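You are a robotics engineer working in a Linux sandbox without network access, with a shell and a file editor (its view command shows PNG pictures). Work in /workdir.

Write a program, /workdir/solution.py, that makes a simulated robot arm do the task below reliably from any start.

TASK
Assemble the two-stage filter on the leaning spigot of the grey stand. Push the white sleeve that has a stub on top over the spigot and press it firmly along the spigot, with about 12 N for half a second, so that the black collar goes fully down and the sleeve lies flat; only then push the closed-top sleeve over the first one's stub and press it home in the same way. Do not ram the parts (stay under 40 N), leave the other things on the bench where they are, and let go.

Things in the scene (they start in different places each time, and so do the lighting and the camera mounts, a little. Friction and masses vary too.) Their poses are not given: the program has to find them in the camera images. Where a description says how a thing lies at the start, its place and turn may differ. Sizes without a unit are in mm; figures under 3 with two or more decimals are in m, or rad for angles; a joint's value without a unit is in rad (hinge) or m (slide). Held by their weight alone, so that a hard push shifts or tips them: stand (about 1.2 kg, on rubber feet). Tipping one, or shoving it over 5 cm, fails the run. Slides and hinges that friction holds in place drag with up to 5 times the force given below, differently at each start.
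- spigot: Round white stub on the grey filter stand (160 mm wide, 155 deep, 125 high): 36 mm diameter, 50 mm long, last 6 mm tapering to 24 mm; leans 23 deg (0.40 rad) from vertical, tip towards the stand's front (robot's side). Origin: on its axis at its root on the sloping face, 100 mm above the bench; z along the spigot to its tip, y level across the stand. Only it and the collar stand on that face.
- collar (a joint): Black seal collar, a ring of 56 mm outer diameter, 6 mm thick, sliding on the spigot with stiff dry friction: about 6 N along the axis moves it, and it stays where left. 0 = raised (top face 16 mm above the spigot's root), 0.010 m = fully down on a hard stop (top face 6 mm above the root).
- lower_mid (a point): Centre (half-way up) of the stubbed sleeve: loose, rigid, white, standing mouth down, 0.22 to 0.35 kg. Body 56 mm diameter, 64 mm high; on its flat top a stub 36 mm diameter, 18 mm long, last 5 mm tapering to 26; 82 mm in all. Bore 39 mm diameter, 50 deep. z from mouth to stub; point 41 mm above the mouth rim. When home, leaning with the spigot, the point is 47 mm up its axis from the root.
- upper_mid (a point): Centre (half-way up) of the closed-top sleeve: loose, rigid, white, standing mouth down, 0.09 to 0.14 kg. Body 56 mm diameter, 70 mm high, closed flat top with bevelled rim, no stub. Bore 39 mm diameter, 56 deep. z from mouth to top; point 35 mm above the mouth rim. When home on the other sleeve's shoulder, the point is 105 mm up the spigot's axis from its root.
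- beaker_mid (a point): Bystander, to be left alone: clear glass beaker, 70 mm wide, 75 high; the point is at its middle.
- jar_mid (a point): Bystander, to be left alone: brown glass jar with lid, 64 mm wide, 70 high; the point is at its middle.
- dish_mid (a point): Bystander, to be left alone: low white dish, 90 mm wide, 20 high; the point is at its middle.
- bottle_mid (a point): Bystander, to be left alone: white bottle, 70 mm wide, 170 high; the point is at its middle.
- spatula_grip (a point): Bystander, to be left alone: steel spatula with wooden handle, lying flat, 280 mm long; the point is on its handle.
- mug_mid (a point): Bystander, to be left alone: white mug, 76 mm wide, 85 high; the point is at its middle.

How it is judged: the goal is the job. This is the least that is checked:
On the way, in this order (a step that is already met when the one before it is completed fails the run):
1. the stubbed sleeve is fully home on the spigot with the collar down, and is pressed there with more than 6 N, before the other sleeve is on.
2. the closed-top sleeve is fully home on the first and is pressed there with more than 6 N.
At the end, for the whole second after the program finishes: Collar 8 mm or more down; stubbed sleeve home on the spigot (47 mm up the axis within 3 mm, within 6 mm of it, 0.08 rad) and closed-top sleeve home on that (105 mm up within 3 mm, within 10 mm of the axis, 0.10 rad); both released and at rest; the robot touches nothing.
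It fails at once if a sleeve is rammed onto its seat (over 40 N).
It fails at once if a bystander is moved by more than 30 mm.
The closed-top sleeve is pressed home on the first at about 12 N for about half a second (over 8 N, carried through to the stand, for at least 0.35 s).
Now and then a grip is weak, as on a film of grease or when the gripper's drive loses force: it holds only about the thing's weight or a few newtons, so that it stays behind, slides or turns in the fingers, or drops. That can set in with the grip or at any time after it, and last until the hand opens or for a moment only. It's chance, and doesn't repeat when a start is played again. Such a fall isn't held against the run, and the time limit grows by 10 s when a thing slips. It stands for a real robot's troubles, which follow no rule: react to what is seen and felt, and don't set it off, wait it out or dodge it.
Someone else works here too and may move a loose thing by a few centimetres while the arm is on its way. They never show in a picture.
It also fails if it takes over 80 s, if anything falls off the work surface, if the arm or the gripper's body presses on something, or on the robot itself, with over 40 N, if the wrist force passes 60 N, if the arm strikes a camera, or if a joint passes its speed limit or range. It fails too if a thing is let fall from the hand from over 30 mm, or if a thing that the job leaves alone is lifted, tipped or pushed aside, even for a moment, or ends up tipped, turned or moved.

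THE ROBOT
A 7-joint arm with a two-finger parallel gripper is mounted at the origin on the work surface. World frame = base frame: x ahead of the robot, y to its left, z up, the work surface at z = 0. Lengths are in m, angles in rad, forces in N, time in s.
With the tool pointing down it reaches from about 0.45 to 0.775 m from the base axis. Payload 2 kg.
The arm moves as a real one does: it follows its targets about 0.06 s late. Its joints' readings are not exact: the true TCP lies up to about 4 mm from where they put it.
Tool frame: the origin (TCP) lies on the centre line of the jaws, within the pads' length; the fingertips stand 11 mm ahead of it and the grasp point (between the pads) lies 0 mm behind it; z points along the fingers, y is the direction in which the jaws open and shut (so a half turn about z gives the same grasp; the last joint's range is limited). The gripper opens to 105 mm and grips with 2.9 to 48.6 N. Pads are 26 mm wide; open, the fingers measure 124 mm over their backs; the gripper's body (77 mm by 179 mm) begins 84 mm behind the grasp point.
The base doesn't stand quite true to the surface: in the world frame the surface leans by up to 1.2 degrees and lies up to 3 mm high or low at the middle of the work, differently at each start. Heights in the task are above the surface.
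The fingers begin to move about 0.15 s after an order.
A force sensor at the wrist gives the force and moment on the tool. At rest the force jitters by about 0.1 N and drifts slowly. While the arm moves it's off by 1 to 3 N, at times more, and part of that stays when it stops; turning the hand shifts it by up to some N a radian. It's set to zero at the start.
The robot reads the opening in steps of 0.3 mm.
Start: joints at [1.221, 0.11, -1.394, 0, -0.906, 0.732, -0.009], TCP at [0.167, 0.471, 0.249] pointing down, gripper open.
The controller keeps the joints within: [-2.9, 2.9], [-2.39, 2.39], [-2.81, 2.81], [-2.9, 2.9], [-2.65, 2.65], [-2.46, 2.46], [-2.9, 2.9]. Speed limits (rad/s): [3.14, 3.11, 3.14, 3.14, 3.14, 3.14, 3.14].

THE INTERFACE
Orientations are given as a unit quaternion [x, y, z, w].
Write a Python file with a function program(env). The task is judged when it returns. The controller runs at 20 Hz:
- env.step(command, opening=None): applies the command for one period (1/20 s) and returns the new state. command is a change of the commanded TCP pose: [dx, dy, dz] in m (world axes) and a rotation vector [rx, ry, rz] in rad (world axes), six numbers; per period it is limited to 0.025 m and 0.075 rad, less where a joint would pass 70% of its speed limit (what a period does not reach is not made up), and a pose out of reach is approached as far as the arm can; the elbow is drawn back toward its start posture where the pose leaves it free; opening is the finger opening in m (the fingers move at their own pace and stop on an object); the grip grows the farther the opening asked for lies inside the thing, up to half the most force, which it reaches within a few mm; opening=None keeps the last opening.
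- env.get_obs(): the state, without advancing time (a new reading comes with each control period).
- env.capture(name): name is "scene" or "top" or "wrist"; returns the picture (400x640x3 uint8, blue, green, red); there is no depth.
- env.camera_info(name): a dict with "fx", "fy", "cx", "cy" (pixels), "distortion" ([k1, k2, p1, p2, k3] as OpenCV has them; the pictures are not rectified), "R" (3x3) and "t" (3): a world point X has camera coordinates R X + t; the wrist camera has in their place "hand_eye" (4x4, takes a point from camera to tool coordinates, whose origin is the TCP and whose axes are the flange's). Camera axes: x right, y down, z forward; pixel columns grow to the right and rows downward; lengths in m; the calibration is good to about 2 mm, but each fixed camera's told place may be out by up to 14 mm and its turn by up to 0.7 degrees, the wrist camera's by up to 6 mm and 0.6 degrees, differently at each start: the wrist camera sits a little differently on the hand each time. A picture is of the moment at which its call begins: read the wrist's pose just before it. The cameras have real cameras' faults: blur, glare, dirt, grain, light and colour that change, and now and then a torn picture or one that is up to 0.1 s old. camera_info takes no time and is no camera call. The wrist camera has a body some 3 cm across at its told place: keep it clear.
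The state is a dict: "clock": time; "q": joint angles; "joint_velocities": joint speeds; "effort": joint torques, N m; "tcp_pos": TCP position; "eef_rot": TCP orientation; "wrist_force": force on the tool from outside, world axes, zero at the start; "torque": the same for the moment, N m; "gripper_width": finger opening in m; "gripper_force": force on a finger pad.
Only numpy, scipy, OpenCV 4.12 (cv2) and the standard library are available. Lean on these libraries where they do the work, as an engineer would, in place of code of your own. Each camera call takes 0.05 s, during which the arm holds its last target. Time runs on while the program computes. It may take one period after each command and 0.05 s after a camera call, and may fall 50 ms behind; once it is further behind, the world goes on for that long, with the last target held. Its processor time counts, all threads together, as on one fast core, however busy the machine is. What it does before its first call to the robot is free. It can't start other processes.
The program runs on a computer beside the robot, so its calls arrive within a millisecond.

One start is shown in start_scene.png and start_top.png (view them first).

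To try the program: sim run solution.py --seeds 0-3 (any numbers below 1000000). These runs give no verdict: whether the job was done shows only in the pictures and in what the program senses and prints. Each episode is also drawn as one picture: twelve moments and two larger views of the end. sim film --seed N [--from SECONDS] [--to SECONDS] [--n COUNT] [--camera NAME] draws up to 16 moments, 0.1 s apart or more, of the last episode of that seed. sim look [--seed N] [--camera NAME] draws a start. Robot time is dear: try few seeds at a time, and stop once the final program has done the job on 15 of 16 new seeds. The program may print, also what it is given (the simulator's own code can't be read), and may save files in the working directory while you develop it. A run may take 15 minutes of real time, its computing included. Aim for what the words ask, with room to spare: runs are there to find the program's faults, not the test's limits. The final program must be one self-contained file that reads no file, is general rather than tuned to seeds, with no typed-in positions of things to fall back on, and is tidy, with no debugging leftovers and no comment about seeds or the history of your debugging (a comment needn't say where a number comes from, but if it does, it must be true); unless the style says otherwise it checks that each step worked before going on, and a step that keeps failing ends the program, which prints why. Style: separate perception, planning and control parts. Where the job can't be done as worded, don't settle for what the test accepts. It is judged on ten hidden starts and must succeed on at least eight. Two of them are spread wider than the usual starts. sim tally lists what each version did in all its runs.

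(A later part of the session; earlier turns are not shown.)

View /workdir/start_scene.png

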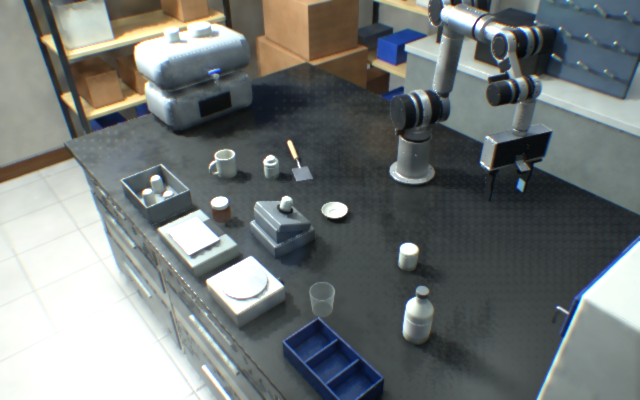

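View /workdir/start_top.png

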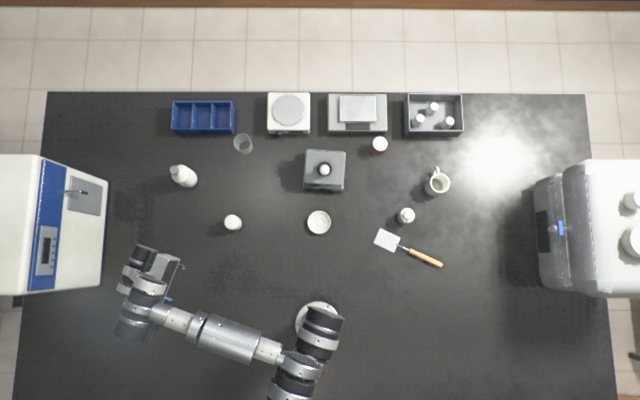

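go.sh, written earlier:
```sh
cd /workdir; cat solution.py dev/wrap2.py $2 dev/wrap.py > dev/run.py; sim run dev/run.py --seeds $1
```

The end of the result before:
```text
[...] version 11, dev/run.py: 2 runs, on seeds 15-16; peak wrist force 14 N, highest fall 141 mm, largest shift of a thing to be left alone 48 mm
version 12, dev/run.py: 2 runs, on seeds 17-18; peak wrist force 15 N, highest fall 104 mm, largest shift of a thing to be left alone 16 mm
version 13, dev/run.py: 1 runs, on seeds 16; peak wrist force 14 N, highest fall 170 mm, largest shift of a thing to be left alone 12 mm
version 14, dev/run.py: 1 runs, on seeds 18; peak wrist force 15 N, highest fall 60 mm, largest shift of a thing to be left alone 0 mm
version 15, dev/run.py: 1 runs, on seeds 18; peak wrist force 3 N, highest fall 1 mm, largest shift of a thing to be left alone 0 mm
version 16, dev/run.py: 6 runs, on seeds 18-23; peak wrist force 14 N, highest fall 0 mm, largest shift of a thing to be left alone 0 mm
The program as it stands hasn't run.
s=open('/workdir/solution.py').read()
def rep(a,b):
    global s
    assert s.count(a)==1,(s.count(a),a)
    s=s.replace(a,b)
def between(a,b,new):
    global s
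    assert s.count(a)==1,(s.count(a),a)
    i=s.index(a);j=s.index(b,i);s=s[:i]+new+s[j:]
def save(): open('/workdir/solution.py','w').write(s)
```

```bash
cd /workdir && cp solution.py dev/solution_v16.py && PYTHONPATH=dev python3 - <<'E'
from ed import *
rep('''    stand: np.ndarray = None
''','''    stand: np.ndarray = None
    felt_offset: float = 0.0    # how much higher up the spigot's axis touch finds things than sight
''')
rep('''    def clearance(self, points, ignore=None):
''','''    @property
    def spigot(self):
        return shifted(self.stand, self.felt_offset * self.stand[:3, 2])

    def clearance(self, points, ignore=None):
''')
rep("beside = over_spigot(world.stand, held,","beside = over_spigot(world.spigot, held,")
rep("stand, axis = world.stand, world.stand[:3, 2]","stand, axis = world.spigot, world.stand[:3, 2]")
rep("arm, stand, sleeve = self.arm, self.world.stand, stage.sleeve","arm, stand, sleeve = self.arm, self.world.spigot, stage.sleeve")
rep("        self.world.stand = shifted(stand, end * axis)\n","        self.world.felt_offset += end\n")
rep("mouth() < stage.seat + 7 * MM","mouth() < stage.seat + 8 * MM")
rep("(6 if collar_moved else 4) * MM","(7 if collar_moved else 4.5) * MM")
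save()
E
python3 -c "import pyflakes" ; awk 'length>120' solution.py; sim run solution.py --seeds 100-103
```

```text
seed 100: ran (50.49 s, 2.24 s of it while the program computed)
  peaks (forces smoothed over 0.04 s; joint_speed as a share of its limit): {'wrist_N': 19.29, 'joint_speed': 0.68}
  printed:
      9.5 s  stand at [ 0.537 -0.027  0.101], turned -0.30 rad
      9.5 s  stubbed sleeve at [0.501 0.179]
      9.5 s  closed-top sleeve at [ 0.519 -0.275]
     22.2 s  stubbed sleeve slid on to 20.2 mm
     29.1 s  stubbed sleeve pressed home: 7.8 mm of travel, 13 N at the stop, held at 12.8 N, +0.6 mm from the expected height
     35.9 s  closed-top sleeve: the grip failed as it was lifted
     44.1 s  closed-top sleeve slid on to 74.5 mm
     49.2 s  closed-top sleeve pressed home: 0.1 mm of travel, 12 N at the stop, held at 11.7 N, +0.6 mm from the expected height
     49.2 s  both sleeves are home and released
seed 101: ran (50.49 s, 2.19 s of it while the program computed)
  peaks (forces smoothed over 0.04 s; joint_speed as a share of its limit): {'wrist_N': 13.13, 'joint_speed': 0.5}
  printed:
      9.7 s  stand at [0.635 0.047 0.104], turned 0.06 rad
      9.7 s  closed-top sleeve at [0.491 0.418]
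      9.7 s  stubbed sleeve at [ 0.457 -0.242]
     18.6 s  stubbed sleeve: the grip failed as it was lifted
     27.5 s  stubbed sleeve slid on to 16.9 mm
     34.1 s  stubbed sleeve pressed home: 7.2 mm of travel, 13 N at the stop, held at 13.1 N, +0.8 mm from the expected height
     44.1 s  closed-top sleeve slid on to 72.2 mm
     49.2 s  closed-top sleeve pressed home: 0.1 mm of travel, 12 N at the stop, held at 11.8 N, -0.7 mm from the expected height
     49.2 s  both sleeves are home and released
seed 102: ran (45.3 s, 2.35 s of it while the program computed)
  peaks (forces smoothed over 0.04 s; joint_speed as a share of its limit): {'wrist_N': 22.51, 'joint_speed': 0.62}; upsets: ['lower_stage was moved 26 mm at 12.4 s']
  printed:
     10.0 s  stand at [0.548 0.043 0.103], turned -0.13 rad
     10.0 s  closed-top sleeve at [0.445 0.275]
     10.0 s  stubbed sleeve at [ 0.493 -0.276]
     22.1 s  stubbed sleeve slid on to 20.3 mm
     29.6 s  stubbed sleeve pressed home: 8.6 mm of travel, 14 N at the stop, held at 14.1 N, -1.3 mm from the expected height
     38.8 s  closed-top sleeve slid on to 76.4 mm
     44.0 s  closed-top sleeve pressed home: 0.1 mm of travel, 12 N at the stop, held at 11.9 N, +0.2 mm from the expected height
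     44.0 s  both sleeves are home and released
seed 103: ran (45.78 s, 2.38 s of it while the program computed)
  peaks (forces smoothed over 0.04 s; joint_speed as a share of its limit): {'wrist_N': 15.13, 'joint_speed': 0.6}; upsets: ['lower_stage was moved 18 mm at 12.1 s']
  printed:
      9.5 s  stand at [0.479 0.044 0.101], turned 0.21 rad
      9.5 s  stubbed sleeve at [0.631 0.272]
      9.5 s  closed-top sleeve at [ 0.458 -0.356]
     22.3 s  stubbed sleeve slid on to 17.7 mm
     29.3 s  stubbed sleeve pressed home: 8.1 mm of travel, 15 N at the stop, held at 14.8 N, +0.2 mm from the expected height
     39.6 s  closed-top sleeve slid on to 71.9 mm
     44.5 s  closed-top sleeve pressed home: 0.1 mm of travel, 12 N at the stop, held at 12.1 N, -0.1 mm from the expected height
     44.5 s  both sleeves are home and released
seed 100 drawn, picture: /workdir/pics/film_44_100.png
seed 101 drawn, picture: /workdir/pics/film_44_101.png
seed 102 drawn, picture: /workdir/pics/film_44_102.png
seed 103 drawn, picture: /workdir/pics/film_44_103.png
4 run
```

View /workdir/pics/film_44_102.png

```bash
cd /workdir && cat dev/tr.py dev/go.sh; ls -t data | head -8
```

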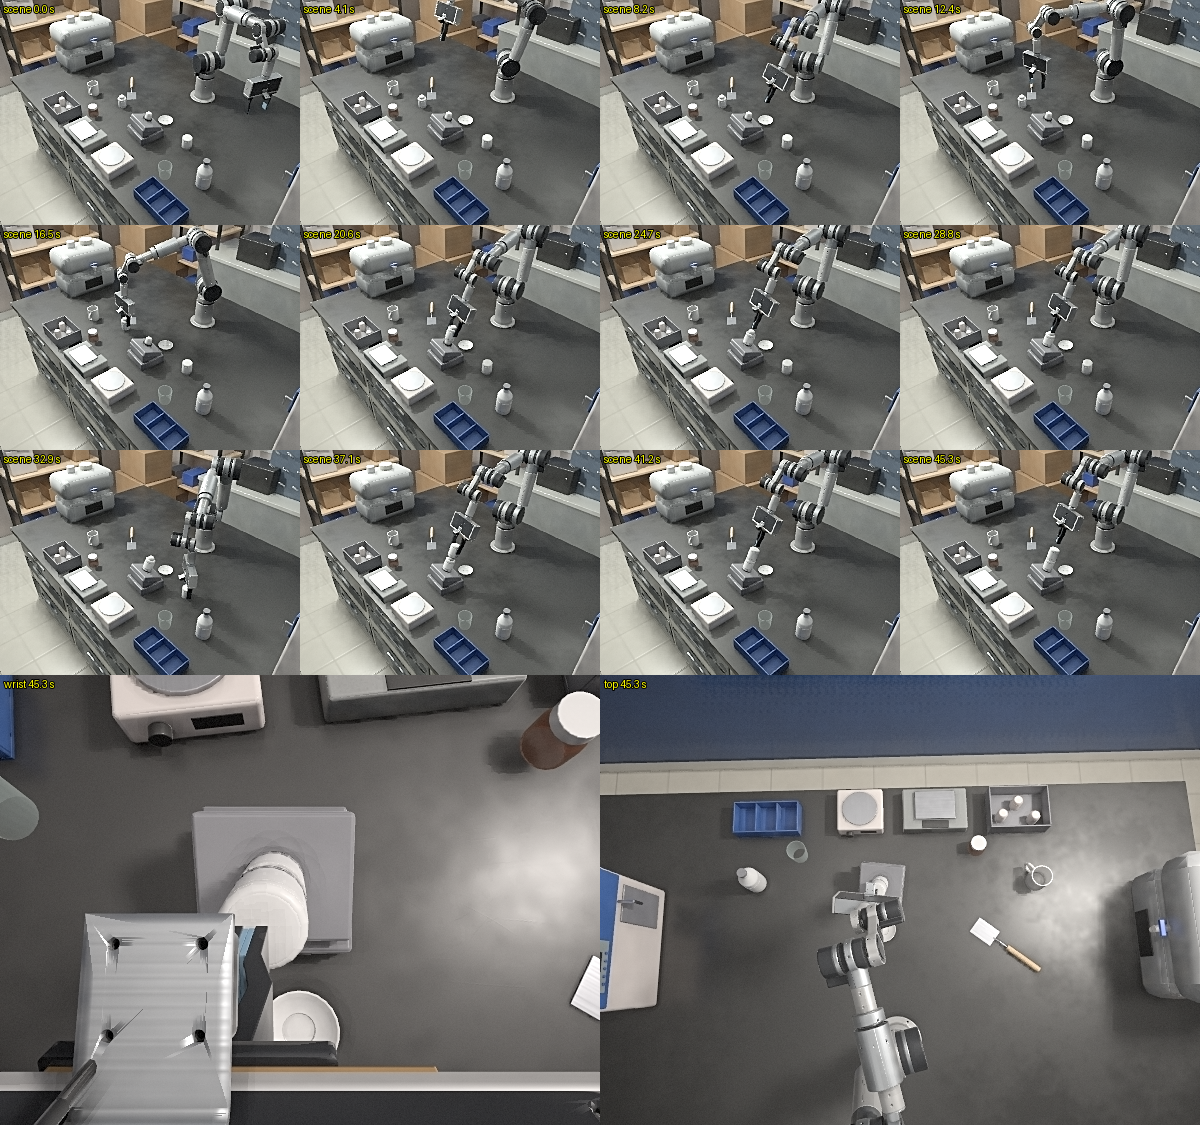

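```text
import sys,pickle,glob,numpy as np
from scipy.spatial.transform import Rotation as R
np.set_printoptions(precision=2,suppress=True,linewidth=170,sign=' ',floatmode='fixed')
f=sys.argv[1] if sys.argv[1]!='-' else sorted(glob.glob('data/r_*'))[-1]
D=pickle.load(open(f,'rb'));a,b=map(float,sys.argv[2:4]);k=int(sys.argv[4]) if len(sys.argv)>4 else 1
S=[s for s in D['steps'] if a<=s[2]['clock']<=b];M=R.from_quat(S[0][2]['eef_rot']).as_matrix();p0=S[0][2]['tcp_pos'];c=np.zeros(3)
for i,(u,op,o) in enumerate(S):
    if i: c+=u[:3]
    if i%k==0: print('%.2f'%o['clock'],'cmd',c@M*1e3,'pos',(o['tcp_pos']-p0)@M*1e3,'F',o['wrist_force']@M,'M',o['torque']@M,'w %.1f g %.1f'%(o['gripper_width']*1e3,o['gripper_force']))
cd /workdir; cat solution.py dev/wrap2.py $2 dev/wrap.py > dev/run.py; sim run dev/run.py --seeds $1
r_26482544413.pkl
r_26482262092.pkl
r_26419735355.pkl
r_26419711048.pkl
r_26417028215.pkl
r_26419460666.pkl
r_26033585061.pkl
r_25732013909.pkl
```

```bash
cd /workdir && sh dev/go.sh 100,102 2>&1 | head -50; python3 - <<'E'
import pickle,glob,os,numpy as np
for f in sorted(glob.glob('data/r_*'),key=os.path.getmtime)[-2:]:
    D=pickle.load(open(f,'rb'))
    F=np.array([np.linalg.norm(s[2]['wrist_force']) for s in D['steps']]);T=np.array([s[2]['clock'] for s in D['steps']])
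    print(f,F.max(),T[F.argmax()],T[F>15].round(2))
E
```

```text
seed 100: ran (44.91 s, 2.11 s of it while the program computed)
  peaks (forces smoothed over 0.04 s; joint_speed as a share of its limit): {'wrist_N': 14.62, 'joint_speed': 0.68}
  printed:
    data/r_26806979662.pkl
            fit stand 0.79 [536.6 -27.3 101.1] d [  3.3  -1.1   1.1 -26.    1.    3.6] [-3.9 -1.3 -6.3]
      9.5 s  stand at [ 0.537 -0.027  0.101], turned -0.30 rad
          relief 0.113
          relief 0.008
      9.5 s  stubbed sleeve at [0.501 0.179]
      9.5 s  closed-top sleeve at [ 0.519 -0.274]
          ends 0.83
          ends 0.56
     21.9 s  stubbed sleeve slid on to 20.1 mm
     28.8 s  stubbed sleeve pressed home: 7.8 mm of travel, 13 N at the stop, held at 12.4 N, +0.2 mm from the expected height
          ends 0.93
          ends 0.68
     38.7 s  closed-top sleeve slid on to 74.0 mm
     43.6 s  closed-top sleeve pressed home: 0.1 mm of travel, 12 N at the stop, held at 11.6 N, +0.5 mm from the expected height
     43.6 s  both sleeves are home and released
seed 102: ran (46.67 s, 2.32 s of it while the program computed)
  peaks (forces smoothed over 0.04 s; joint_speed as a share of its limit): {'wrist_N': 23.62, 'joint_speed': 0.62}; upsets: ['lower_stage was moved 26 mm at 12.6 s']
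  printed:
    data/r_26807000813.pkl
            fit stand 0.82 [547.7  43.1 102.9] d [ -3.7  -1.6   2.9  -6.1 -12.3 -29.8] [  1.3  -0.8 -14.3]
     10.2 s  stand at [0.548 0.043 0.103], turned -0.13 rad
          relief 0.033
          relief 0.136
     10.2 s  closed-top sleeve at [0.445 0.275]
     10.2 s  stubbed sleeve at [ 0.493 -0.276]
            fit stubbed sleeve 0.28 [ 483.9 -267.8   17.2] d [-0.6 -0.3 -0.8 -0.  -0.1 -0. ] 
          ends 0.52
            fit stubbed sleeve 0.37 [477.8  53.5 155.5] d [0.3 0.4 1.7 3.3 7.5 1. ] 
          ends 0.41
     23.4 s  stubbed sleeve slid on to 23.9 mm
     31.1 s  stubbed sleeve pressed home: 8.2 mm of travel, 14 N at the stop, held at 14.0 N, -1.4 mm from the expected height
          ends 0.95
          ends 0.85
     40.2 s  closed-top sleeve slid on to 76.6 mm
     45.4 s  closed-top sleeve pressed home: 0.1 mm of travel, 12 N at the stop, held at 11.8 N, +0.3 mm from the expected height
     45.4 s  both sleeves are home and released
seed 100 drawn, picture: /workdir/pics/film_46_100.png
seed 102 drawn, picture: /workdir/pics/film_46_102.png
2 run
data/r_26806979662.pkl 17.021440242655704 38.7583 [38.76 38.81 38.86]
data/r_26807000813.pkl 24.391367397541313 40.2667 [40.22 40.27 40.32 40.37]
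```

```bash
cd /workdir && python3 dev/tr.py data/r_26807000813.pkl 39.3 41.0 1; echo;  python3 dev/tr.py data/r_26807000813.pkl 21.0 24.2 2; echo; python3 dev/tr.py data/r_26806979662.pkl 38.2 39.3 1
```

```text
39.32 cmd [ 0.00  0.00  0.00] pos [ 0.00  0.00  0.00] F [-0.02  0.29  0.76] M [-0.02  0.42 -0.02] w 54.7 g 24.2
39.37 cmd [ 0.00 -0.00  0.70] pos [ 0.14 -0.08  0.96] F [ 0.34  0.18  1.03] M [-0.02  0.41 -0.01] w 54.7 g 24.2
39.42 cmd [ 0.00 -0.00  1.40] pos [ 0.20 -0.12  1.74] F [ 0.16  0.26  0.86] M [-0.03  0.40  0.01] w 54.7 g 24.2
39.47 cmd [ 0.00 -0.00  2.10] pos [ 0.20 -0.12  2.46] F [ 0.20  0.37  0.90] M [-0.02  0.40  0.01] w 54.7 g 24.2
39.52 cmd [ 0.01 -0.00  2.80] pos [ 0.18 -0.12  3.16] F [ 0.48  0.55  0.79] M [-0.02  0.40  0.01] w 54.7 g 24.2
39.57 cmd [ 0.01 -0.00  3.50] pos [ 0.20 -0.12  3.88] F [ 0.43  0.64  1.14] M [-0.02  0.41 -0.00] w 54.7 g 24.2
39.62 cmd [ 0.01 -0.00  4.20] pos [ 0.22 -0.12  4.60] F [ 0.28  0.43  0.94] M [-0.03  0.38  0.01] w 54.7 g 24.2
39.67 cmd [ 0.01 -0.00  4.90] pos [ 0.26 -0.12  5.34] F [ 0.12  0.59  1.03] M [-0.00  0.41  0.02] w 54.7 g 24.2
39.72 cmd [ 0.01 -0.00  5.60] pos [ 0.29 -0.12  6.06] F [ 0.18  0.39  1.09] M [-0.03  0.41  0.01] w 54.7 g 24.2
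39.77 cmd [ 0.01 -0.00  6.30] pos [ 0.31 -0.12  6.79] F [ 0.09  0.61  1.02] M [-0.02  0.40 -0.00] w 54.7 g 24.2
39.82 cmd [ 0.01 -0.00  7.00] pos [ 0.33 -0.11  7.50] F [ 0.31  0.54  0.79] M [-0.03  0.40  0.00] w 54.7 g 24.2
39.87 cmd [ 0.01 -0.00  7.70] pos [ 0.34 -0.10  8.21] F [ 0.00  0.55  0.89] M [-0.02  0.41 -0.01] w 54.7 g 24.2
39.92 cmd [ 0.02 -0.00  8.40] pos [ 0.34 -0.10  8.91] F [ 0.24  0.40  0.97] M [-0.03  0.40  0.01] w 54.7 g 24.2
39.97 cmd [ 0.02 -0.00  9.10] pos [ 0.35 -0.08  9.62] F [ 0.03  0.29  1.03] M [-0.01  0.41  0.00] w 54.7 g 24.2
40.02 cmd [ 0.02 -0.00  9.80] pos [ 0.36 -0.08 10.33] F [ 0.03  0.20  1.16] M [-0.02  0.41  0.01] w 54.7 g 24.2
40.07 cmd [ 0.02 -0.00 10.80] pos [ 0.34 -0.06 11.04] F [ 0.10  0.49  1.09] M [-0.03  0.40  0.00] w 54.7 g 24.2
40.12 cmd [ 0.02 -0.00 11.80] pos [ 0.28 -0.02 11.93] F [ 0.37  0.21  1.00] M [-0.01  0.41  0.02] w 54.7 g 24.2
40.17 cmd [ 0.02 -0.00 12.80] pos [ 0.28 -0.01 12.94] F [ 0.03  0.23  1.24] M [-0.02  0.40  0.01] w 54.7 g 24.2
40.22 cmd [ 0.03 -0.00 13.80] pos [-0.11  0.29 13.47] F [  2.39   2.42 -17.77] M [-0.97  1.05 -0.04] w 54.7 g 24.3
40.27 cmd [ 0.03 -0.00 13.80] pos [-0.28  0.53 13.62] F [  3.34   1.63 -24.11] M [-0.84  1.27 -0.09] w 54.7 g 24.3
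40.32 cmd [ 0.03 -0.00 13.80] pos [-0.28  0.53 13.63] F [  3.35   1.47 -23.60] M [-0.75  1.25 -0.09] w 54.7 g 24.3
40.37 cmd [ 0.03 -0.00 13.80] pos [-0.28  0.53 13.62] F [  3.28   1.53 -23.66] M [-0.77  1.25 -0.07] w 54.7 g 24.3
40.42 cmd [ 0.03 -0.00 13.80] pos [-0.51  0.51 14.11] F [-0.68 -0.34 -1.18] M [ 0.04  0.26  0.01] w 58.5 g 0.0
40.47 cmd [ 0.03 -0.00 13.80] pos [-0.34  0.45 14.62] F [-0.13  0.35 -0.43] M [-0.02  0.30  0.00] w 65.5 g 0.0
40.52 cmd [ 0.03 -0.00 13.80] pos [-0.08  0.32 14.91] F [-0.20  0.23  0.06] M [-0.01  0.29  0.01] w 73.6 g 0.0
40.57 cmd [  0.02   0.01  13.47] pos [  0.05   0.27  15.03] F [ 0.05  0.26  0.06] M [-0.04  0.31 -0.00] w 79.1 g 0.0
40.62 cmd [-0.01  0.04 12.01] pos [  0.03   0.28  15.03] F [-0.00  0.47  0.05] M [-0.01  0.29  0.02] w 80.9 g 0.0
40.67 cmd [-0.08  0.13  8.62] pos [  0.03   0.27  15.01] F [ 0.01  0.63  0.26] M [-0.01  0.32  0.02] w 81.6 g 0.0
40.72 cmd [-0.20  0.27  2.97] pos [ 0.65 -0.16 14.05] F [-1.47  0.13  0.20] M [-0.05  0.23 -0.00] w 81.9 g 0.0
40.77 cmd [-0.37  0.45 -4.61] pos [ 3.20 -1.94 10.52] F [ 0.07 -0.46  0.75] M [ 0.01  0.33  0.02] w 81.9 g 0.0
40.82 cmd [ -0.55   0.67 -13.32] pos [ 4.24 -3.02  3.37] F [-0.52 -0.13  0.48] M [ 0.02  0.34 -0.02] w 81.9 g 0.0
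40.87 cmd [ -0.74   0.89 -22.36] pos [ 3.00 -2.72 -6.58] F [-0.12  1.01 -0.10] M [-0.00  0.32  0.00] w 81.9 g 0.0
40.92 cmd [ -0.93   1.11 -31.07] pos [  0.96  -1.70 -17.63] F [-0.26  0.50 -0.41] M [-0.01  0.28 -0.01] w 81.9 g 0.0
40.97 cmd [ -1.09   1.29 -38.64] pos [ -0.76  -0.53 -28.28] F [-0.99  0.59 -1.16] M [-0.01  0.28  0.01] w 81.9 g 0.0

21.02 cmd [ 0.00  0.00  0.00] pos [ 0.00  0.00  0.00] F [-1.94 -0.42  1.42] M [ 0.14 -0.18 -0.03] w 55.2 g 24.3
21.12 cmd [-0.03 -0.01  1.40] pos [ 0.32 -0.04  1.52] F [-2.45  0.12  1.18] M [ 0.12 -0.26  0.01] w 55.2 g 24.3
21.22 cmd [-0.13 -0.01  2.80] pos [ 0.56 -0.07  3.03] F [-2.37 -0.39  1.28] M [ 0.11 -0.28 -0.01] w 55.2 g 24.3
21.32 cmd [-0.22 -0.03  4.20] pos [ 0.68 -0.10  4.53] F [-2.18 -0.14  1.33] M [ 0.06 -0.35  0.00] w 55.2 g 24.3
21.42 cmd [-0.29 -0.04  5.60] pos [ 0.97 -0.17  6.04] F [-2.17  0.32  1.22] M [-0.00 -0.31  0.01] w 55.2 g 24.3
21.52 cmd [-0.35 -0.04  7.00] pos [ 1.03 -0.16  7.51] F [-2.40  0.33  1.49] M [ 0.01 -0.30  0.00] w 55.2 g 24.3
21.62 cmd [-0.46 -0.04  8.70] pos [ 1.03 -0.14  8.94] F [-2.79  0.36  1.04] M [ 0.01 -0.31 -0.01] w 55.2 g 24.3
21.72 cmd [-0.61 -0.03 10.70] pos [ 0.97 -0.13 10.86] F [-2.38  0.65  1.62] M [-0.03 -0.30  0.01] w 55.2 g 24.3
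21.82 cmd [-0.70 -0.02 12.70] pos [ 0.98 -0.11 13.00] F [-2.19  0.88  1.09] M [-0.05 -0.30  0.02] w 55.2 g 24.3
21.92 cmd [-0.77 -0.01 14.70] pos [ 0.98 -0.07 15.03] F [-2.66  0.21  1.35] M [-0.05 -0.30  0.00] w 55.2 g 24.3
22.02 cmd [-0.92  0.00 16.70] pos [ 0.96 -0.04 17.02] F [-2.44  0.49  1.39] M [-0.04 -0.29  0.01] w 55.2 g 24.3
22.12 cmd [-1.03  0.01 18.71] pos [  0.89   0.01  19.03] F [-2.31  0.67  1.10] M [-0.04 -0.26  0.01] w 55.2 g 24.3
22.22 cmd [-1.11  0.02 20.71] pos [  0.86   0.07  21.04] F [-2.38  0.56  1.58] M [-0.04 -0.23 -0.00] w 55.2 g 24.3
22.32 cmd [-1.20  0.03 22.71] pos [  0.83   0.12  23.06] F [-2.34  0.23  1.53] M [-0.06 -0.24  0.02] w 55.2 g 24.3
22.42 cmd [-1.24  0.03 24.71] pos [ 0.72 -0.01 24.98] F [-0.28  1.05 -6.19] M [-0.43  0.15 -0.03] w 55.2 g 24.3
22.52 cmd [-1.26  0.04 24.11] pos [ 0.95 -0.02 25.60] F [-0.18  1.01 -9.65] M [-0.42  0.16  0.00] w 55.2 g 24.3
22.62 cmd [-1.28  0.06 23.31] pos [ 0.96 -0.01 25.60] F [-0.05  1.23 -9.81] M [-0.43  0.20 -0.01] w 55.2 g 24.3
22.72 cmd [-1.30  0.10 22.51] pos [ 0.95 -0.02 25.60] F [-0.18  1.20 -9.78] M [-0.43  0.18  0.00] w 55.2 g 24.3
22.82 cmd [-1.34  0.14 21.71] pos [ 0.96 -0.01 25.61] F [ 0.02  1.10 -9.68] M [-0.45  0.20 -0.01] w 55.2 g 24.3
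22.92 cmd [-1.35  0.15 20.91] pos [ 0.94 -0.02 25.57] F [-0.15  1.16 -8.08] M [-0.42  0.15 -0.01] w 55.2 g 24.3
23.02 cmd [-1.44  0.23 20.56] pos [  0.72   0.01  25.30] F [-1.36  1.29 -1.55] M [-0.36 -0.05 -0.01] w 55.2 g 24.3
23.12 cmd [-1.55  0.29 21.71] pos [  0.63   0.02  25.18] F [-1.79  1.61  0.65] M [-0.33 -0.15 -0.00] w 55.2 g 24.3
23.22 cmd [-1.61  0.34 23.71] pos [ 0.56 -0.09 25.18] F [-1.64  3.05  0.07] M [-0.75 -0.07 -0.00] w 55.2 g 24.3
23.32 cmd [-1.74  0.53 25.71] pos [ 0.49 -0.23 25.18] F [-1.46  3.35 -0.64] M [-0.82 -0.04 -0.03] w 55.2 g 24.3
23.42 cmd [-1.80  0.83 26.31] pos [ 0.62 -0.23 26.07] F [  0.72   2.84 -10.08] M [-0.90  0.39 -0.03] w 55.2 g 24.3
23.52 cmd [-1.80  0.83 26.31] pos [ 0.63 -0.22 26.22] F [  0.70   3.06 -10.02] M [-0.93  0.36 -0.04] w 55.2 g 24.3
23.62 cmd [-1.80  0.83 26.31] pos [ 0.57 -0.75 26.36] F [-0.61  0.19 -0.55] M [-0.03  0.23  0.00] w 59.0 g 0.0
23.72 cmd [-1.80  0.83 26.31] pos [ 0.84 -1.05 26.82] F [-0.39  0.44 -0.08] M [-0.04  0.29  0.02] w 74.1 g 0.0
23.82 cmd [-1.81  0.84 24.54] pos [ 1.04 -1.08 27.10] F [-0.27  0.35 -0.09] M [-0.01  0.30 -0.01] w 81.1 g 0.0
23.92 cmd [-1.85  0.94 15.57] pos [ 1.16 -1.36 25.99] F [-0.77  0.69  0.82] M [-0.07  0.25  0.01] w 81.9 g 0.0
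24.02 cmd [-1.94  1.10 -0.57] pos [ 3.41 -3.38 15.00] F [-0.13 -0.89  1.67] M [ 0.01  0.35  0.00] w 81.9 g 0.0
24.12 cmd [ -2.04   1.29 -18.50] pos [ 0.75 -2.87 -4.84] F [ 0.17 -0.09  0.68] M [-0.03  0.30  0.01] w 81.9 g 0.0

38.21 cmd [ 0.00  0.00  0.00] pos [ 0.00  0.00  0.00] F [ 2.99  0.86  0.49] M [-0.04  0.43 -0.02] w 54.9 g 24.3
38.26 cmd [ 0.00  0.00  0.70] pos [ 0.01  0.01  0.71] F [ 3.11  1.15  0.40] M [-0.05  0.40 -0.01] w 54.9 g 24.3
38.31 cmd [ 0.00  0.00  1.40] pos [ 0.02  0.02  1.42] F [ 3.03  0.72  0.19] M [-0.04  0.42 -0.03] w 54.9 g 24.3
38.36 cmd [ 0.00  0.00  2.10] pos [ 0.03  0.03  2.13] F [ 3.29  0.73  0.12] M [-0.05  0.41 -0.01] w 54.9 g 24.3
38.41 cmd [ 0.00  0.00  2.80] pos [ 0.04  0.03  2.83] F [ 3.73  0.81  0.06] M [-0.05  0.42 -0.02] w 54.9 g 24.3
38.46 cmd [ 0.01  0.00  3.80] pos [ 0.02  0.06  3.55] F [ 3.29  0.85  0.19] M [-0.03  0.41 -0.01] w 54.9 g 24.3
38.51 cmd [ 0.01  0.00  4.80] pos [-0.04  0.09  4.43] F [ 3.41  0.70 -0.00] M [-0.04  0.40 -0.03] w 54.9 g 24.3
38.56 cmd [ 0.01  0.00  5.80] pos [-0.02  0.11  5.45] F [ 3.08  0.78  0.14] M [-0.05  0.41 -0.01] w 54.9 g 24.3
38.61 cmd [ 0.01  0.00  6.80] pos [ 0.04  0.10  6.50] F [ 3.37  1.07  0.24] M [-0.06  0.40 -0.02] w 54.9 g 24.3
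38.66 cmd [ 0.01  0.00  7.80] pos [ 0.11  0.09  7.56] F [ 2.86  1.22  0.25] M [-0.03  0.41 -0.01] w 54.9 g 24.3
38.71 cmd [ 0.01  0.00  8.80] pos [ 0.11  0.14  8.55] F [ 3.99  1.55 -5.75] M [-0.45  0.56 -0.03] w 54.9 g 24.3
38.76 cmd [ 0.01  0.00  8.80] pos [-0.32  0.47  8.88] F [  5.16   2.48 -16.03] M [-0.76  1.08 -0.06] w 54.9 g 24.3
38.81 cmd [ 0.01  0.00  8.80] pos [-0.28  0.60  8.90] F [  4.74   1.42 -15.44] M [-0.56  1.00 -0.03] w 54.9 g 24.3
38.86 cmd [ 0.01  0.00  8.80] pos [-0.27  0.60  8.90] F [  4.93   1.46 -15.33] M [-0.57  0.99 -0.05] w 54.9 g 24.3
38.91 cmd [ 0.01  0.00  8.80] pos [-0.29  0.53  9.16] F [ 1.99  0.24 -1.00] M [ 0.01  0.30 -0.01] w 58.7 g 0.0
38.96 cmd [ 0.01  0.00  8.80] pos [-0.13  0.46  9.39] F [ 2.47  0.86 -0.78] M [-0.05  0.33 -0.02] w 65.5 g 0.0
39.01 cmd [ 0.01  0.00  8.80] pos [-0.01  0.39  9.51] F [ 2.43  0.75 -0.60] M [-0.04  0.30 -0.02] w 73.6 g 0.0
39.06 cmd [ 0.01  0.01  8.44] pos [ 0.02  0.35  9.54] F [ 2.52  0.87 -0.57] M [-0.06  0.32 -0.02] w 79.1 g 0.0
39.11 cmd [ 0.01  0.03  6.86] pos [ 0.01  0.36  9.54] F [ 2.45  0.75 -0.45] M [-0.04  0.31 -0.03] w 80.9 g 0.0
39.16 cmd [ 0.01  0.10  3.18] pos [ 0.01  0.36  9.53] F [ 2.46  0.88 -0.02] M [-0.06  0.34 -0.02] w 81.6 g 0.0
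39.21 cmd [-0.00  0.20 -2.95] pos [ 0.55 -0.19  8.43] F [ 2.43  1.49  0.74] M [-0.09  0.28 -0.03] w 81.9 g 0.0
39.26 cmd [ -0.01   0.34 -11.18] pos [ 2.94 -2.08  4.38] F [ 3.29  0.87  2.14] M [ 0.00  0.35 -0.01] w 81.9 g 0.0
```

```bash
cd /workdir && PYTHONPATH=dev python3 - <<'E'
from ed import *
between('''    def slide_on(self''','''    def drive_home''','''    def slide_on(self, axis, mouth, stage):
        """Slide the held sleeve over its pin down to its seat; False if it jams on the way."""
        near_seat = stage.seat + 11 * MM    # mouth() rests on pictures and may be several mm out

        def speed_at(height):
            if height < near_seat:
                return 8 * MM
            return 14 * MM if -8 * MM < height - stage.tip < 10 * MM else 20 * MM

        for _ in range(30):
            if not self.feel(axis, mouth, stage.seat - 5 * MM, speed_at) or mouth() < near_seat:
                return True
            self.creep(axis, np.clip((6.0 - self.force @ axis) * 1.5 * MM, -8 * MM, 4 * MM), slack=1.0)
        return mouth() < stage.tip - 12 * MM

''')
save()
E
sim run solution.py --seeds 200-205
```

```text
seed 200: ran (47.48 s, 2.23 s of it while the program computed)
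  peaks (forces smoothed over 0.04 s; joint_speed as a share of its limit): {'wrist_N': 13.88, 'joint_speed': 0.67}
  printed:
      9.9 s  stand at [0.492 0.177 0.104], turned -0.01 rad
      9.9 s  stubbed sleeve at [0.376 0.356]
      9.9 s  closed-top sleeve at [ 0.483 -0.244]
     23.0 s  stubbed sleeve slid on to 21.8 mm
     30.7 s  stubbed sleeve pressed home: 9.4 mm of travel, 14 N at the stop, held at 13.9 N, -1.1 mm from the expected height
     40.9 s  closed-top sleeve slid on to 76.9 mm
     46.2 s  closed-top sleeve pressed home: 0.1 mm of travel, 12 N at the stop, held at 11.9 N, -0.3 mm from the expected height
     46.2 s  both sleeves are home and released
seed 201: ran (46.78 s, 2.08 s of it while the program computed)
  peaks (forces smoothed over 0.04 s; joint_speed as a share of its limit): {'wrist_N': 13.9, 'joint_speed': 0.54}
  printed:
      9.7 s  stand at [ 0.589 -0.025  0.099], turned 0.04 rad
      9.7 s  stubbed sleeve at [0.491 0.151]
      9.7 s  closed-top sleeve at [ 0.547 -0.298]
     22.9 s  stubbed sleeve slid on to 22.6 mm
     30.0 s  stubbed sleeve pressed home: 9.4 mm of travel, 14 N at the stop, held at 14.0 N, +3.2 mm from the expected height
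     40.7 s  closed-top sleeve slid on to 69.2 mm
     45.5 s  closed-top sleeve pressed home: 0.1 mm of travel, 12 N at the stop, held at 12.1 N, -0.1 mm from the expected height
     45.5 s  both sleeves are home and released
seed 202: ran (44.89 s, 2.14 s of it while the program computed)
  peaks (forces smoothed over 0.04 s; joint_speed as a share of its limit): {'wrist_N': 13.6, 'joint_speed': 0.5}
  printed:
      9.8 s  stand at [0.633 0.02  0.101], turned 0.11 rad
      9.8 s  closed-top sleeve at [0.386 0.201]
      9.8 s  stubbed sleeve at [ 0.455 -0.198]
     21.6 s  stubbed sleeve slid on to 20.5 mm
     28.9 s  stubbed sleeve pressed home: 8.4 mm of travel, 13 N at the stop, held at 13.6 N, -0.3 mm from the expected height
     38.4 s  closed-top sleeve slid on to 75.0 mm
     43.6 s  closed-top sleeve pressed home: 0.1 mm of travel, 12 N at the stop, held at 11.6 N, +0.2 mm from the expected height
     43.6 s  both sleeves are home and released
seed 203: ran (51.92 s, 2.72 s of it while the program computed)
  peaks (forces smoothed over 0.04 s; joint_speed as a share of its limit): {'wrist_N': 13.68, 'joint_speed': 0.66}; upsets: ['lower_stage was moved 23 mm at 14.2 s']
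  printed:
      9.8 s  stand at [ 0.525 -0.076  0.103], turned -0.17 rad
      9.8 s  stubbed sleeve at [0.561 0.399]
      9.8 s  closed-top sleeve at [ 0.55  -0.229]
     27.4 s  stubbed sleeve slid on to 14.7 mm
     33.6 s  stubbed sleeve pressed home: 7.9 mm of travel, 14 N at the stop, held at 13.8 N, +4.1 mm from the expected height
     45.7 s  closed-top sleeve slid on to 68.8 mm
     50.6 s  closed-top sleeve pressed home: 1.2 mm of travel, 12 N at the stop, held at 11.2 N, +0.3 mm from the expected height
     50.6 s  both sleeves are home and released
seed 204: ran (46.4 s, 2.15 s of it while the program computed)
  peaks (forces smoothed over 0.04 s; joint_speed as a share of its limit): {'wrist_N': 13.44, 'joint_speed': 0.61}
  printed:
      9.6 s  stand at [ 0.551 -0.03   0.102], turned -0.16 rad
      9.6 s  stubbed sleeve at [0.482 0.299]
      9.6 s  closed-top sleeve at [ 0.549 -0.302]
     22.8 s  stubbed sleeve slid on to 15.9 mm
     29.0 s  stubbed sleeve pressed home: 8.4 mm of travel, 13 N at the stop, held at 12.9 N, +3.9 mm from the expected height
     40.3 s  closed-top sleeve slid on to 68.0 mm
     45.1 s  closed-top sleeve pressed home: 0.0 mm of travel, 12 N at the stop, held at 11.9 N, -0.2 mm from the expected height
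     45.1 s  both sleeves are home and released
seed 205: ran (45.86 s, 2.36 s of it while the program computed)
  peaks (forces smoothed over 0.04 s; joint_speed as a share of its limit): {'wrist_N': 13.74, 'joint_speed': 0.6}; upsets: ['lower_stage was moved 21 mm at 12.6 s']
  printed:
      9.9 s  stand at [ 0.606 -0.012  0.102], turned -0.20 rad
      9.9 s  stubbed sleeve at [0.354 0.262]
      9.9 s  closed-top sleeve at [ 0.419 -0.222]
     23.2 s  stubbed sleeve slid on to 17.0 mm
     29.7 s  stubbed sleeve pressed home: 8.2 mm of travel, 14 N at the stop, held at 13.8 N, +2.7 mm from the expected height
     39.9 s  closed-top sleeve slid on to 69.7 mm
     44.6 s  closed-top sleeve pressed home: 0.0 mm of travel, 12 N at the stop, held at 11.8 N, +0.5 mm from the expected height
     44.6 s  both sleeves are home and released
seed 200 drawn, picture: /workdir/pics/film_52_200.png
seed 201 drawn, picture: /workdir/pics/film_52_201.png
seed 202 drawn, picture: /workdir/pics/film_52_202.png
seed 203 drawn, picture: /workdir/pics/film_52_203.png
seed 204 drawn, picture: /workdir/pics/film_52_204.png
seed 205 drawn, picture: /workdir/pics/film_52_205.png
6 run
```

View /workdir/pics/film_52_203.png

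```bash
cd /workdir && sim run solution.py --seeds 206-210 | grep -v "sleeve at\|stand at"
```

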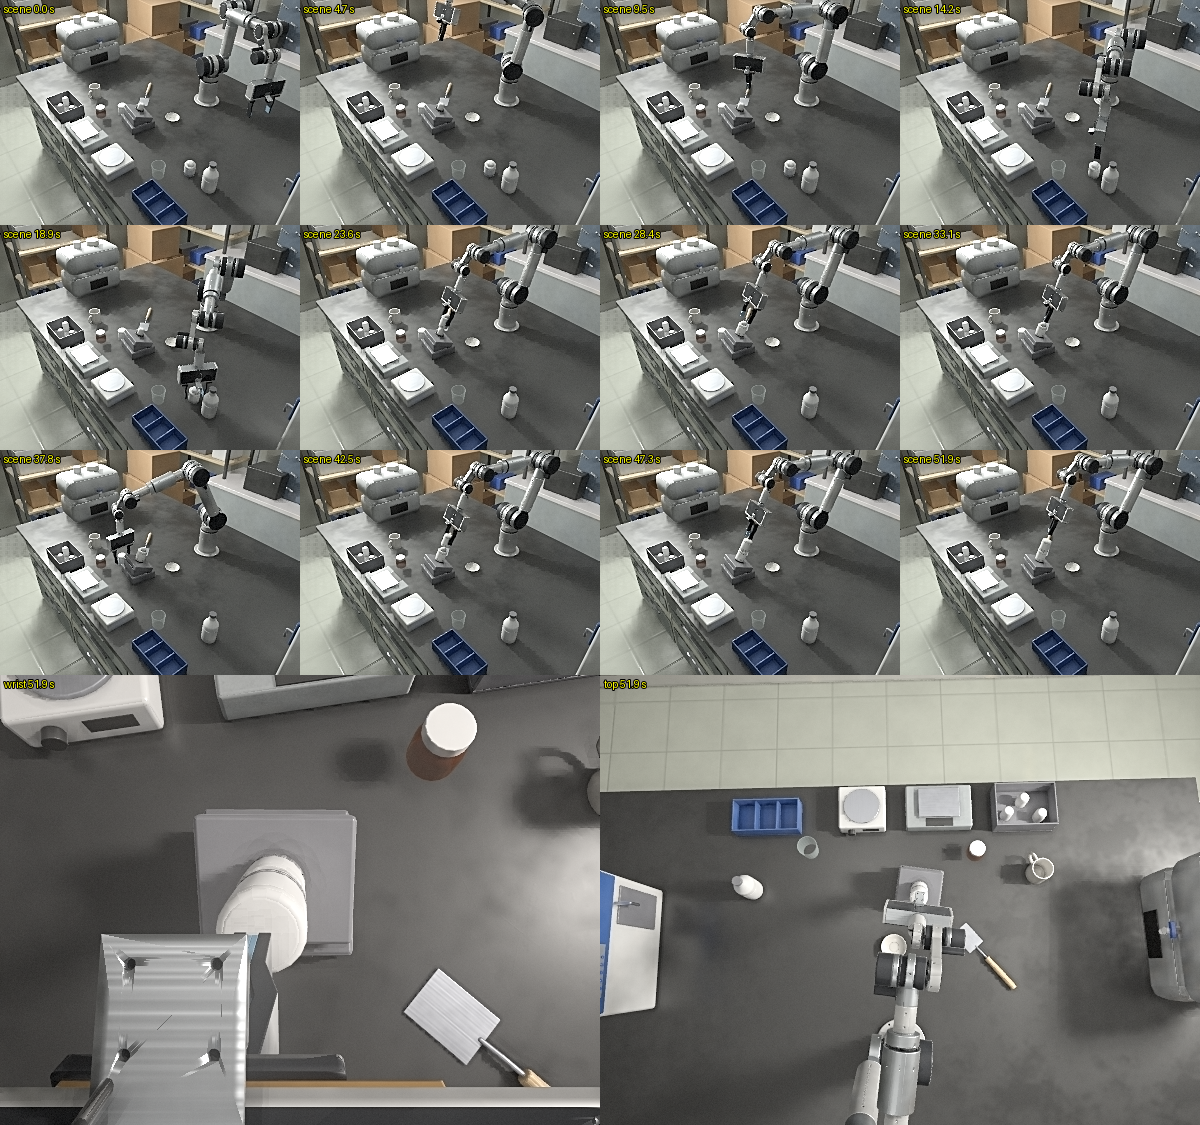

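```text
seed 206: ran (46.73 s, 2.53 s of it while the program computed)
  peaks (forces smoothed over 0.04 s; joint_speed as a share of its limit): {'wrist_N': 12.99, 'joint_speed': 0.61}; upsets: ['lower_stage was moved 22 mm at 13.8 s']
  printed:
     23.9 s  stubbed sleeve slid on to 18.5 mm
     30.6 s  stubbed sleeve pressed home: 8.0 mm of travel, 13 N at the stop, held at 12.9 N, +2.1 mm from the expected height
     40.6 s  closed-top sleeve slid on to 70.5 mm
     45.4 s  closed-top sleeve pressed home: 0.0 mm of travel, 12 N at the stop, held at 11.9 N, -0.6 mm from the expected height
     45.4 s  both sleeves are home and released
seed 207: ran (52.62 s, 2.77 s of it while the program computed)
  peaks (forces smoothed over 0.04 s; joint_speed as a share of its limit): {'wrist_N': 13.53, 'joint_speed': 0.55}; upsets: ['lower_stage was moved 16 mm at 7.4 s']
  printed:
     28.3 s  stubbed sleeve slid on to 15.6 mm
     34.8 s  stubbed sleeve pressed home: 9.1 mm of travel, 14 N at the stop, held at 13.5 N, +2.9 mm from the expected height
     46.7 s  closed-top sleeve slid on to 70.5 mm
     51.3 s  closed-top sleeve pressed home: 0.1 mm of travel, 12 N at the stop, held at 12.0 N, +1.0 mm from the expected height
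     51.3 s  both sleeves are home and released
seed 208: ran (48.13 s, 2.38 s of it while the program computed)
  peaks (forces smoothed over 0.04 s; joint_speed as a share of its limit): {'wrist_N': 13.3, 'joint_speed': 0.59}
  printed:
     24.8 s  stubbed sleeve slid on to 15.7 mm
     31.5 s  stubbed sleeve pressed home: 9.3 mm of travel, 13 N at the stop, held at 12.9 N, +2.4 mm from the expected height
     42.0 s  closed-top sleeve slid on to 67.9 mm
     46.8 s  closed-top sleeve pressed home: 0.1 mm of travel, 12 N at the stop, held at 11.6 N, +0.1 mm from the expected height
     46.8 s  both sleeves are home and released
seed 209: ran (47.44 s, 2.44 s of it while the program computed)
  peaks (forces smoothed over 0.04 s; joint_speed as a share of its limit): {'wrist_N': 12.57, 'joint_speed': 0.63}
  printed:
     23.8 s  stubbed sleeve slid on to 17.5 mm
     30.8 s  stubbed sleeve pressed home: 8.9 mm of travel, 13 N at the stop, held at 12.5 N, +0.3 mm from the expected height
     41.2 s  closed-top sleeve slid on to 71.2 mm
     46.1 s  closed-top sleeve pressed home: 0.0 mm of travel, 12 N at the stop, held at 11.3 N, -0.2 mm from the expected height
     46.1 s  both sleeves are home and released
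seed 210: ran (46.41 s, 2.41 s of it while the program computed)
  peaks (forces smoothed over 0.04 s; joint_speed as a share of its limit): {'wrist_N': 12.39, 'joint_speed': 0.5}; upsets: ['lower_stage was moved 23 mm at 12.4 s']
  printed:
     22.9 s  stubbed sleeve slid on to 18.8 mm
     30.0 s  stubbed sleeve pressed home: 8.0 mm of travel, 12 N at the stop, held at 12.5 N, -0.4 mm from the expected height
     39.9 s  closed-top sleeve slid on to 76.0 mm
     45.1 s  closed-top sleeve pressed home: 0.1 mm of travel, 12 N at the stop, held at 11.8 N, +0.1 mm from the expected height
     45.1 s  both sleeves are home and released
seed 206 drawn, picture: /workdir/pics/film_57_206.png
seed 207 drawn, picture: /workdir/pics/film_57_207.png
seed 208 drawn, picture: /workdir/pics/film_57_208.png
seed 209 drawn, picture: /workdir/pics/film_57_209.png
seed 210 drawn, picture: /workdir/pics/film_57_210.png
5 run
```

```bash
cd /workdir && sim run solution.py --seeds 211-215 | grep -v "sleeve at\|stand at"; sim tally | tail -4
```

```text
seed 211: ran (46.31 s, 2.81 s of it while the program computed)
  peaks (forces smoothed over 0.04 s; joint_speed as a share of its limit): {'wrist_N': 12.86, 'joint_speed': 0.55}; upsets: ['lower_stage was moved 22 mm at 13.0 s']
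  printed:
     23.3 s  stubbed sleeve slid on to 18.5 mm
     30.0 s  stubbed sleeve pressed home: 7.2 mm of travel, 12 N at the stop, held at 12.3 N, +0.5 mm from the expected height
     40.0 s  closed-top sleeve slid on to 74.4 mm
     45.0 s  closed-top sleeve pressed home: 0.1 mm of travel, 12 N at the stop, held at 11.6 N, +0.4 mm from the expected height
     45.0 s  both sleeves are home and released
seed 212: ran (45.82 s, 1.97 s of it while the program computed)
  peaks (forces smoothed over 0.04 s; joint_speed as a share of its limit): {'wrist_N': 13.94, 'joint_speed': 0.5}
  printed:
     21.9 s  stubbed sleeve slid on to 20.5 mm
     29.5 s  stubbed sleeve pressed home: 10.1 mm of travel, 14 N at the stop, held at 13.9 N, +0.0 mm from the expected height
     39.5 s  closed-top sleeve slid on to 73.5 mm
     44.5 s  closed-top sleeve pressed home: 0.1 mm of travel, 12 N at the stop, held at 11.8 N, +0.0 mm from the expected height
     44.5 s  both sleeves are home and released
seed 213: ran (45.58 s, 1.78 s of it while the program computed)
  peaks (forces smoothed over 0.04 s; joint_speed as a share of its limit): {'wrist_N': 12.57, 'joint_speed': 0.56}
  printed:
     22.7 s  stubbed sleeve slid on to 20.9 mm
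     29.9 s  stubbed sleeve pressed home: 8.1 mm of travel, 13 N at the stop, held at 12.6 N, -0.1 mm from the expected height
     39.2 s  closed-top sleeve slid on to 76.5 mm
     44.3 s  closed-top sleeve pressed home: 0.1 mm of travel, 12 N at the stop, held at 11.8 N, +0.8 mm from the expected height
     44.3 s  both sleeves are home and released
seed 214: ran (47.14 s, 2.14 s of it while the program computed)
  peaks (forces smoothed over 0.04 s; joint_speed as a share of its limit): {'wrist_N': 13.29, 'joint_speed': 0.58}; upsets: ['lower_stage was moved 24 mm at 12.2 s']
  printed:
     22.9 s  stubbed sleeve slid on to 19.5 mm
     30.1 s  stubbed sleeve pressed home: 9.9 mm of travel, 13 N at the stop, held at 13.2 N, +1.3 mm from the expected height
     40.9 s  closed-top sleeve slid on to 72.4 mm
     45.8 s  closed-top sleeve pressed home: 0.0 mm of travel, 12 N at the stop, held at 11.8 N, -0.3 mm from the expected height
     45.8 s  both sleeves are home and released
seed 215: ran (46.87 s, 2.52 s of it while the program computed)
  peaks (forces smoothed over 0.04 s; joint_speed as a share of its limit): {'wrist_N': 13.14, 'joint_speed': 0.56}; upsets: ['lower_stage was moved 25 mm at 12.5 s']
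  printed:
     23.7 s  stubbed sleeve slid on to 18.6 mm
     31.0 s  stubbed sleeve pressed home: 9.5 mm of travel, 13 N at the stop, held at 13.0 N, -0.0 mm from the expected height
     40.2 s  closed-top sleeve slid on to 78.7 mm
     45.6 s  closed-top sleeve pressed home: 0.1 mm of travel, 12 N at the stop, held at 11.4 N, -0.2 mm from the expected height
     45.6 s  both sleeves are home and released
seed 211 drawn, picture: /workdir/pics/film_62_211.png
seed 212 drawn, picture: /workdir/pics/film_62_212.png
seed 213 drawn, picture: /workdir/pics/film_62_213.png
seed 214 drawn, picture: /workdir/pics/film_62_214.png
seed 215 drawn, picture: /workdir/pics/film_62_215.png
5 run
version 16, dev/run.py: 6 runs, on seeds 18-23; peak wrist force 14 N, highest fall 0 mm, largest shift of a thing to be left alone 0 mm
version 17, solution.py: 4 runs, on seeds 100-103; peak wrist force 22 N, highest fall 0 mm, largest shift of a thing to be left alone 0 mm
version 18, dev/run.py: 2 runs, on seeds 100,102; peak wrist force 24 N, highest fall 0 mm, largest shift of a thing to be left alone 0 mm
version 19, solution.py as it stands: 16 runs, on seeds 200-215; peak wrist force 14 N, highest fall 5 mm, largest shift of a thing to be left alone 0 mm
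```

```bash
cd /workdir && python3 - <<'E'
import cv2,glob,numpy as np,ast,re
T=[]
for s in range(200,216):
    im=cv2.imread(glob.glob(f'pics/film_*_{s}.png')[0])
    a=cv2.resize(im[450+60:675-10,900+50:1200-110],(210,232),interpolation=cv2.INTER_CUBIC)
    b=cv2.resize(im[675+100:675+332,180:370],(190,232))
    t=np.hstack([a,b]);cv2.putText(t,str(s),(4,18),0,.6,(0,255,255),2);T.append(t)
cv2.imwrite('a.png',np.vstack([np.hstack(T[i:i+4]) for i in range(0,16,4)]))
src=open('solution.py').read();tree=ast.parse(src)
names={n.name for n in ast.walk(tree) if isinstance(n,(ast.FunctionDef,ast.ClassDef))}|{n.id for n in ast.walk(tree) if isinstance(n,ast.Name) and isinstance(n.ctx,ast.Store)}
print('unused:',[n for n in names if len(re.findall(r'\b'+n+r'\b',src))<2], 'seed' in src, 'open(' in src, len(src.splitlines()))
E
```

View /workdir/a.png

```text
unused: ['program'] False False 1258
```

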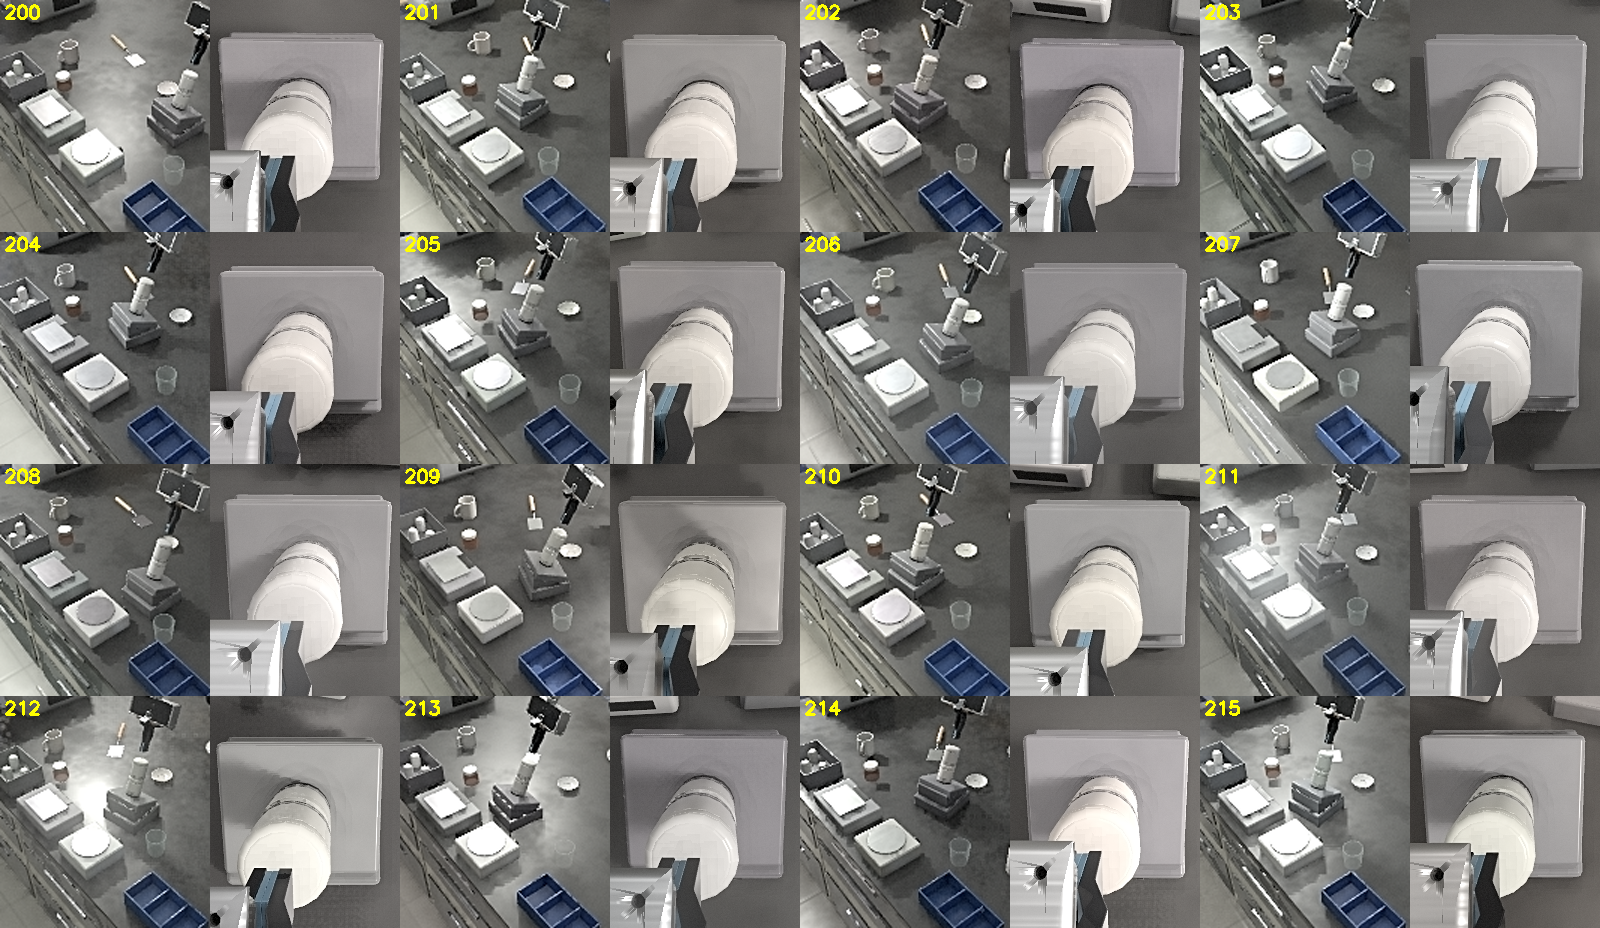

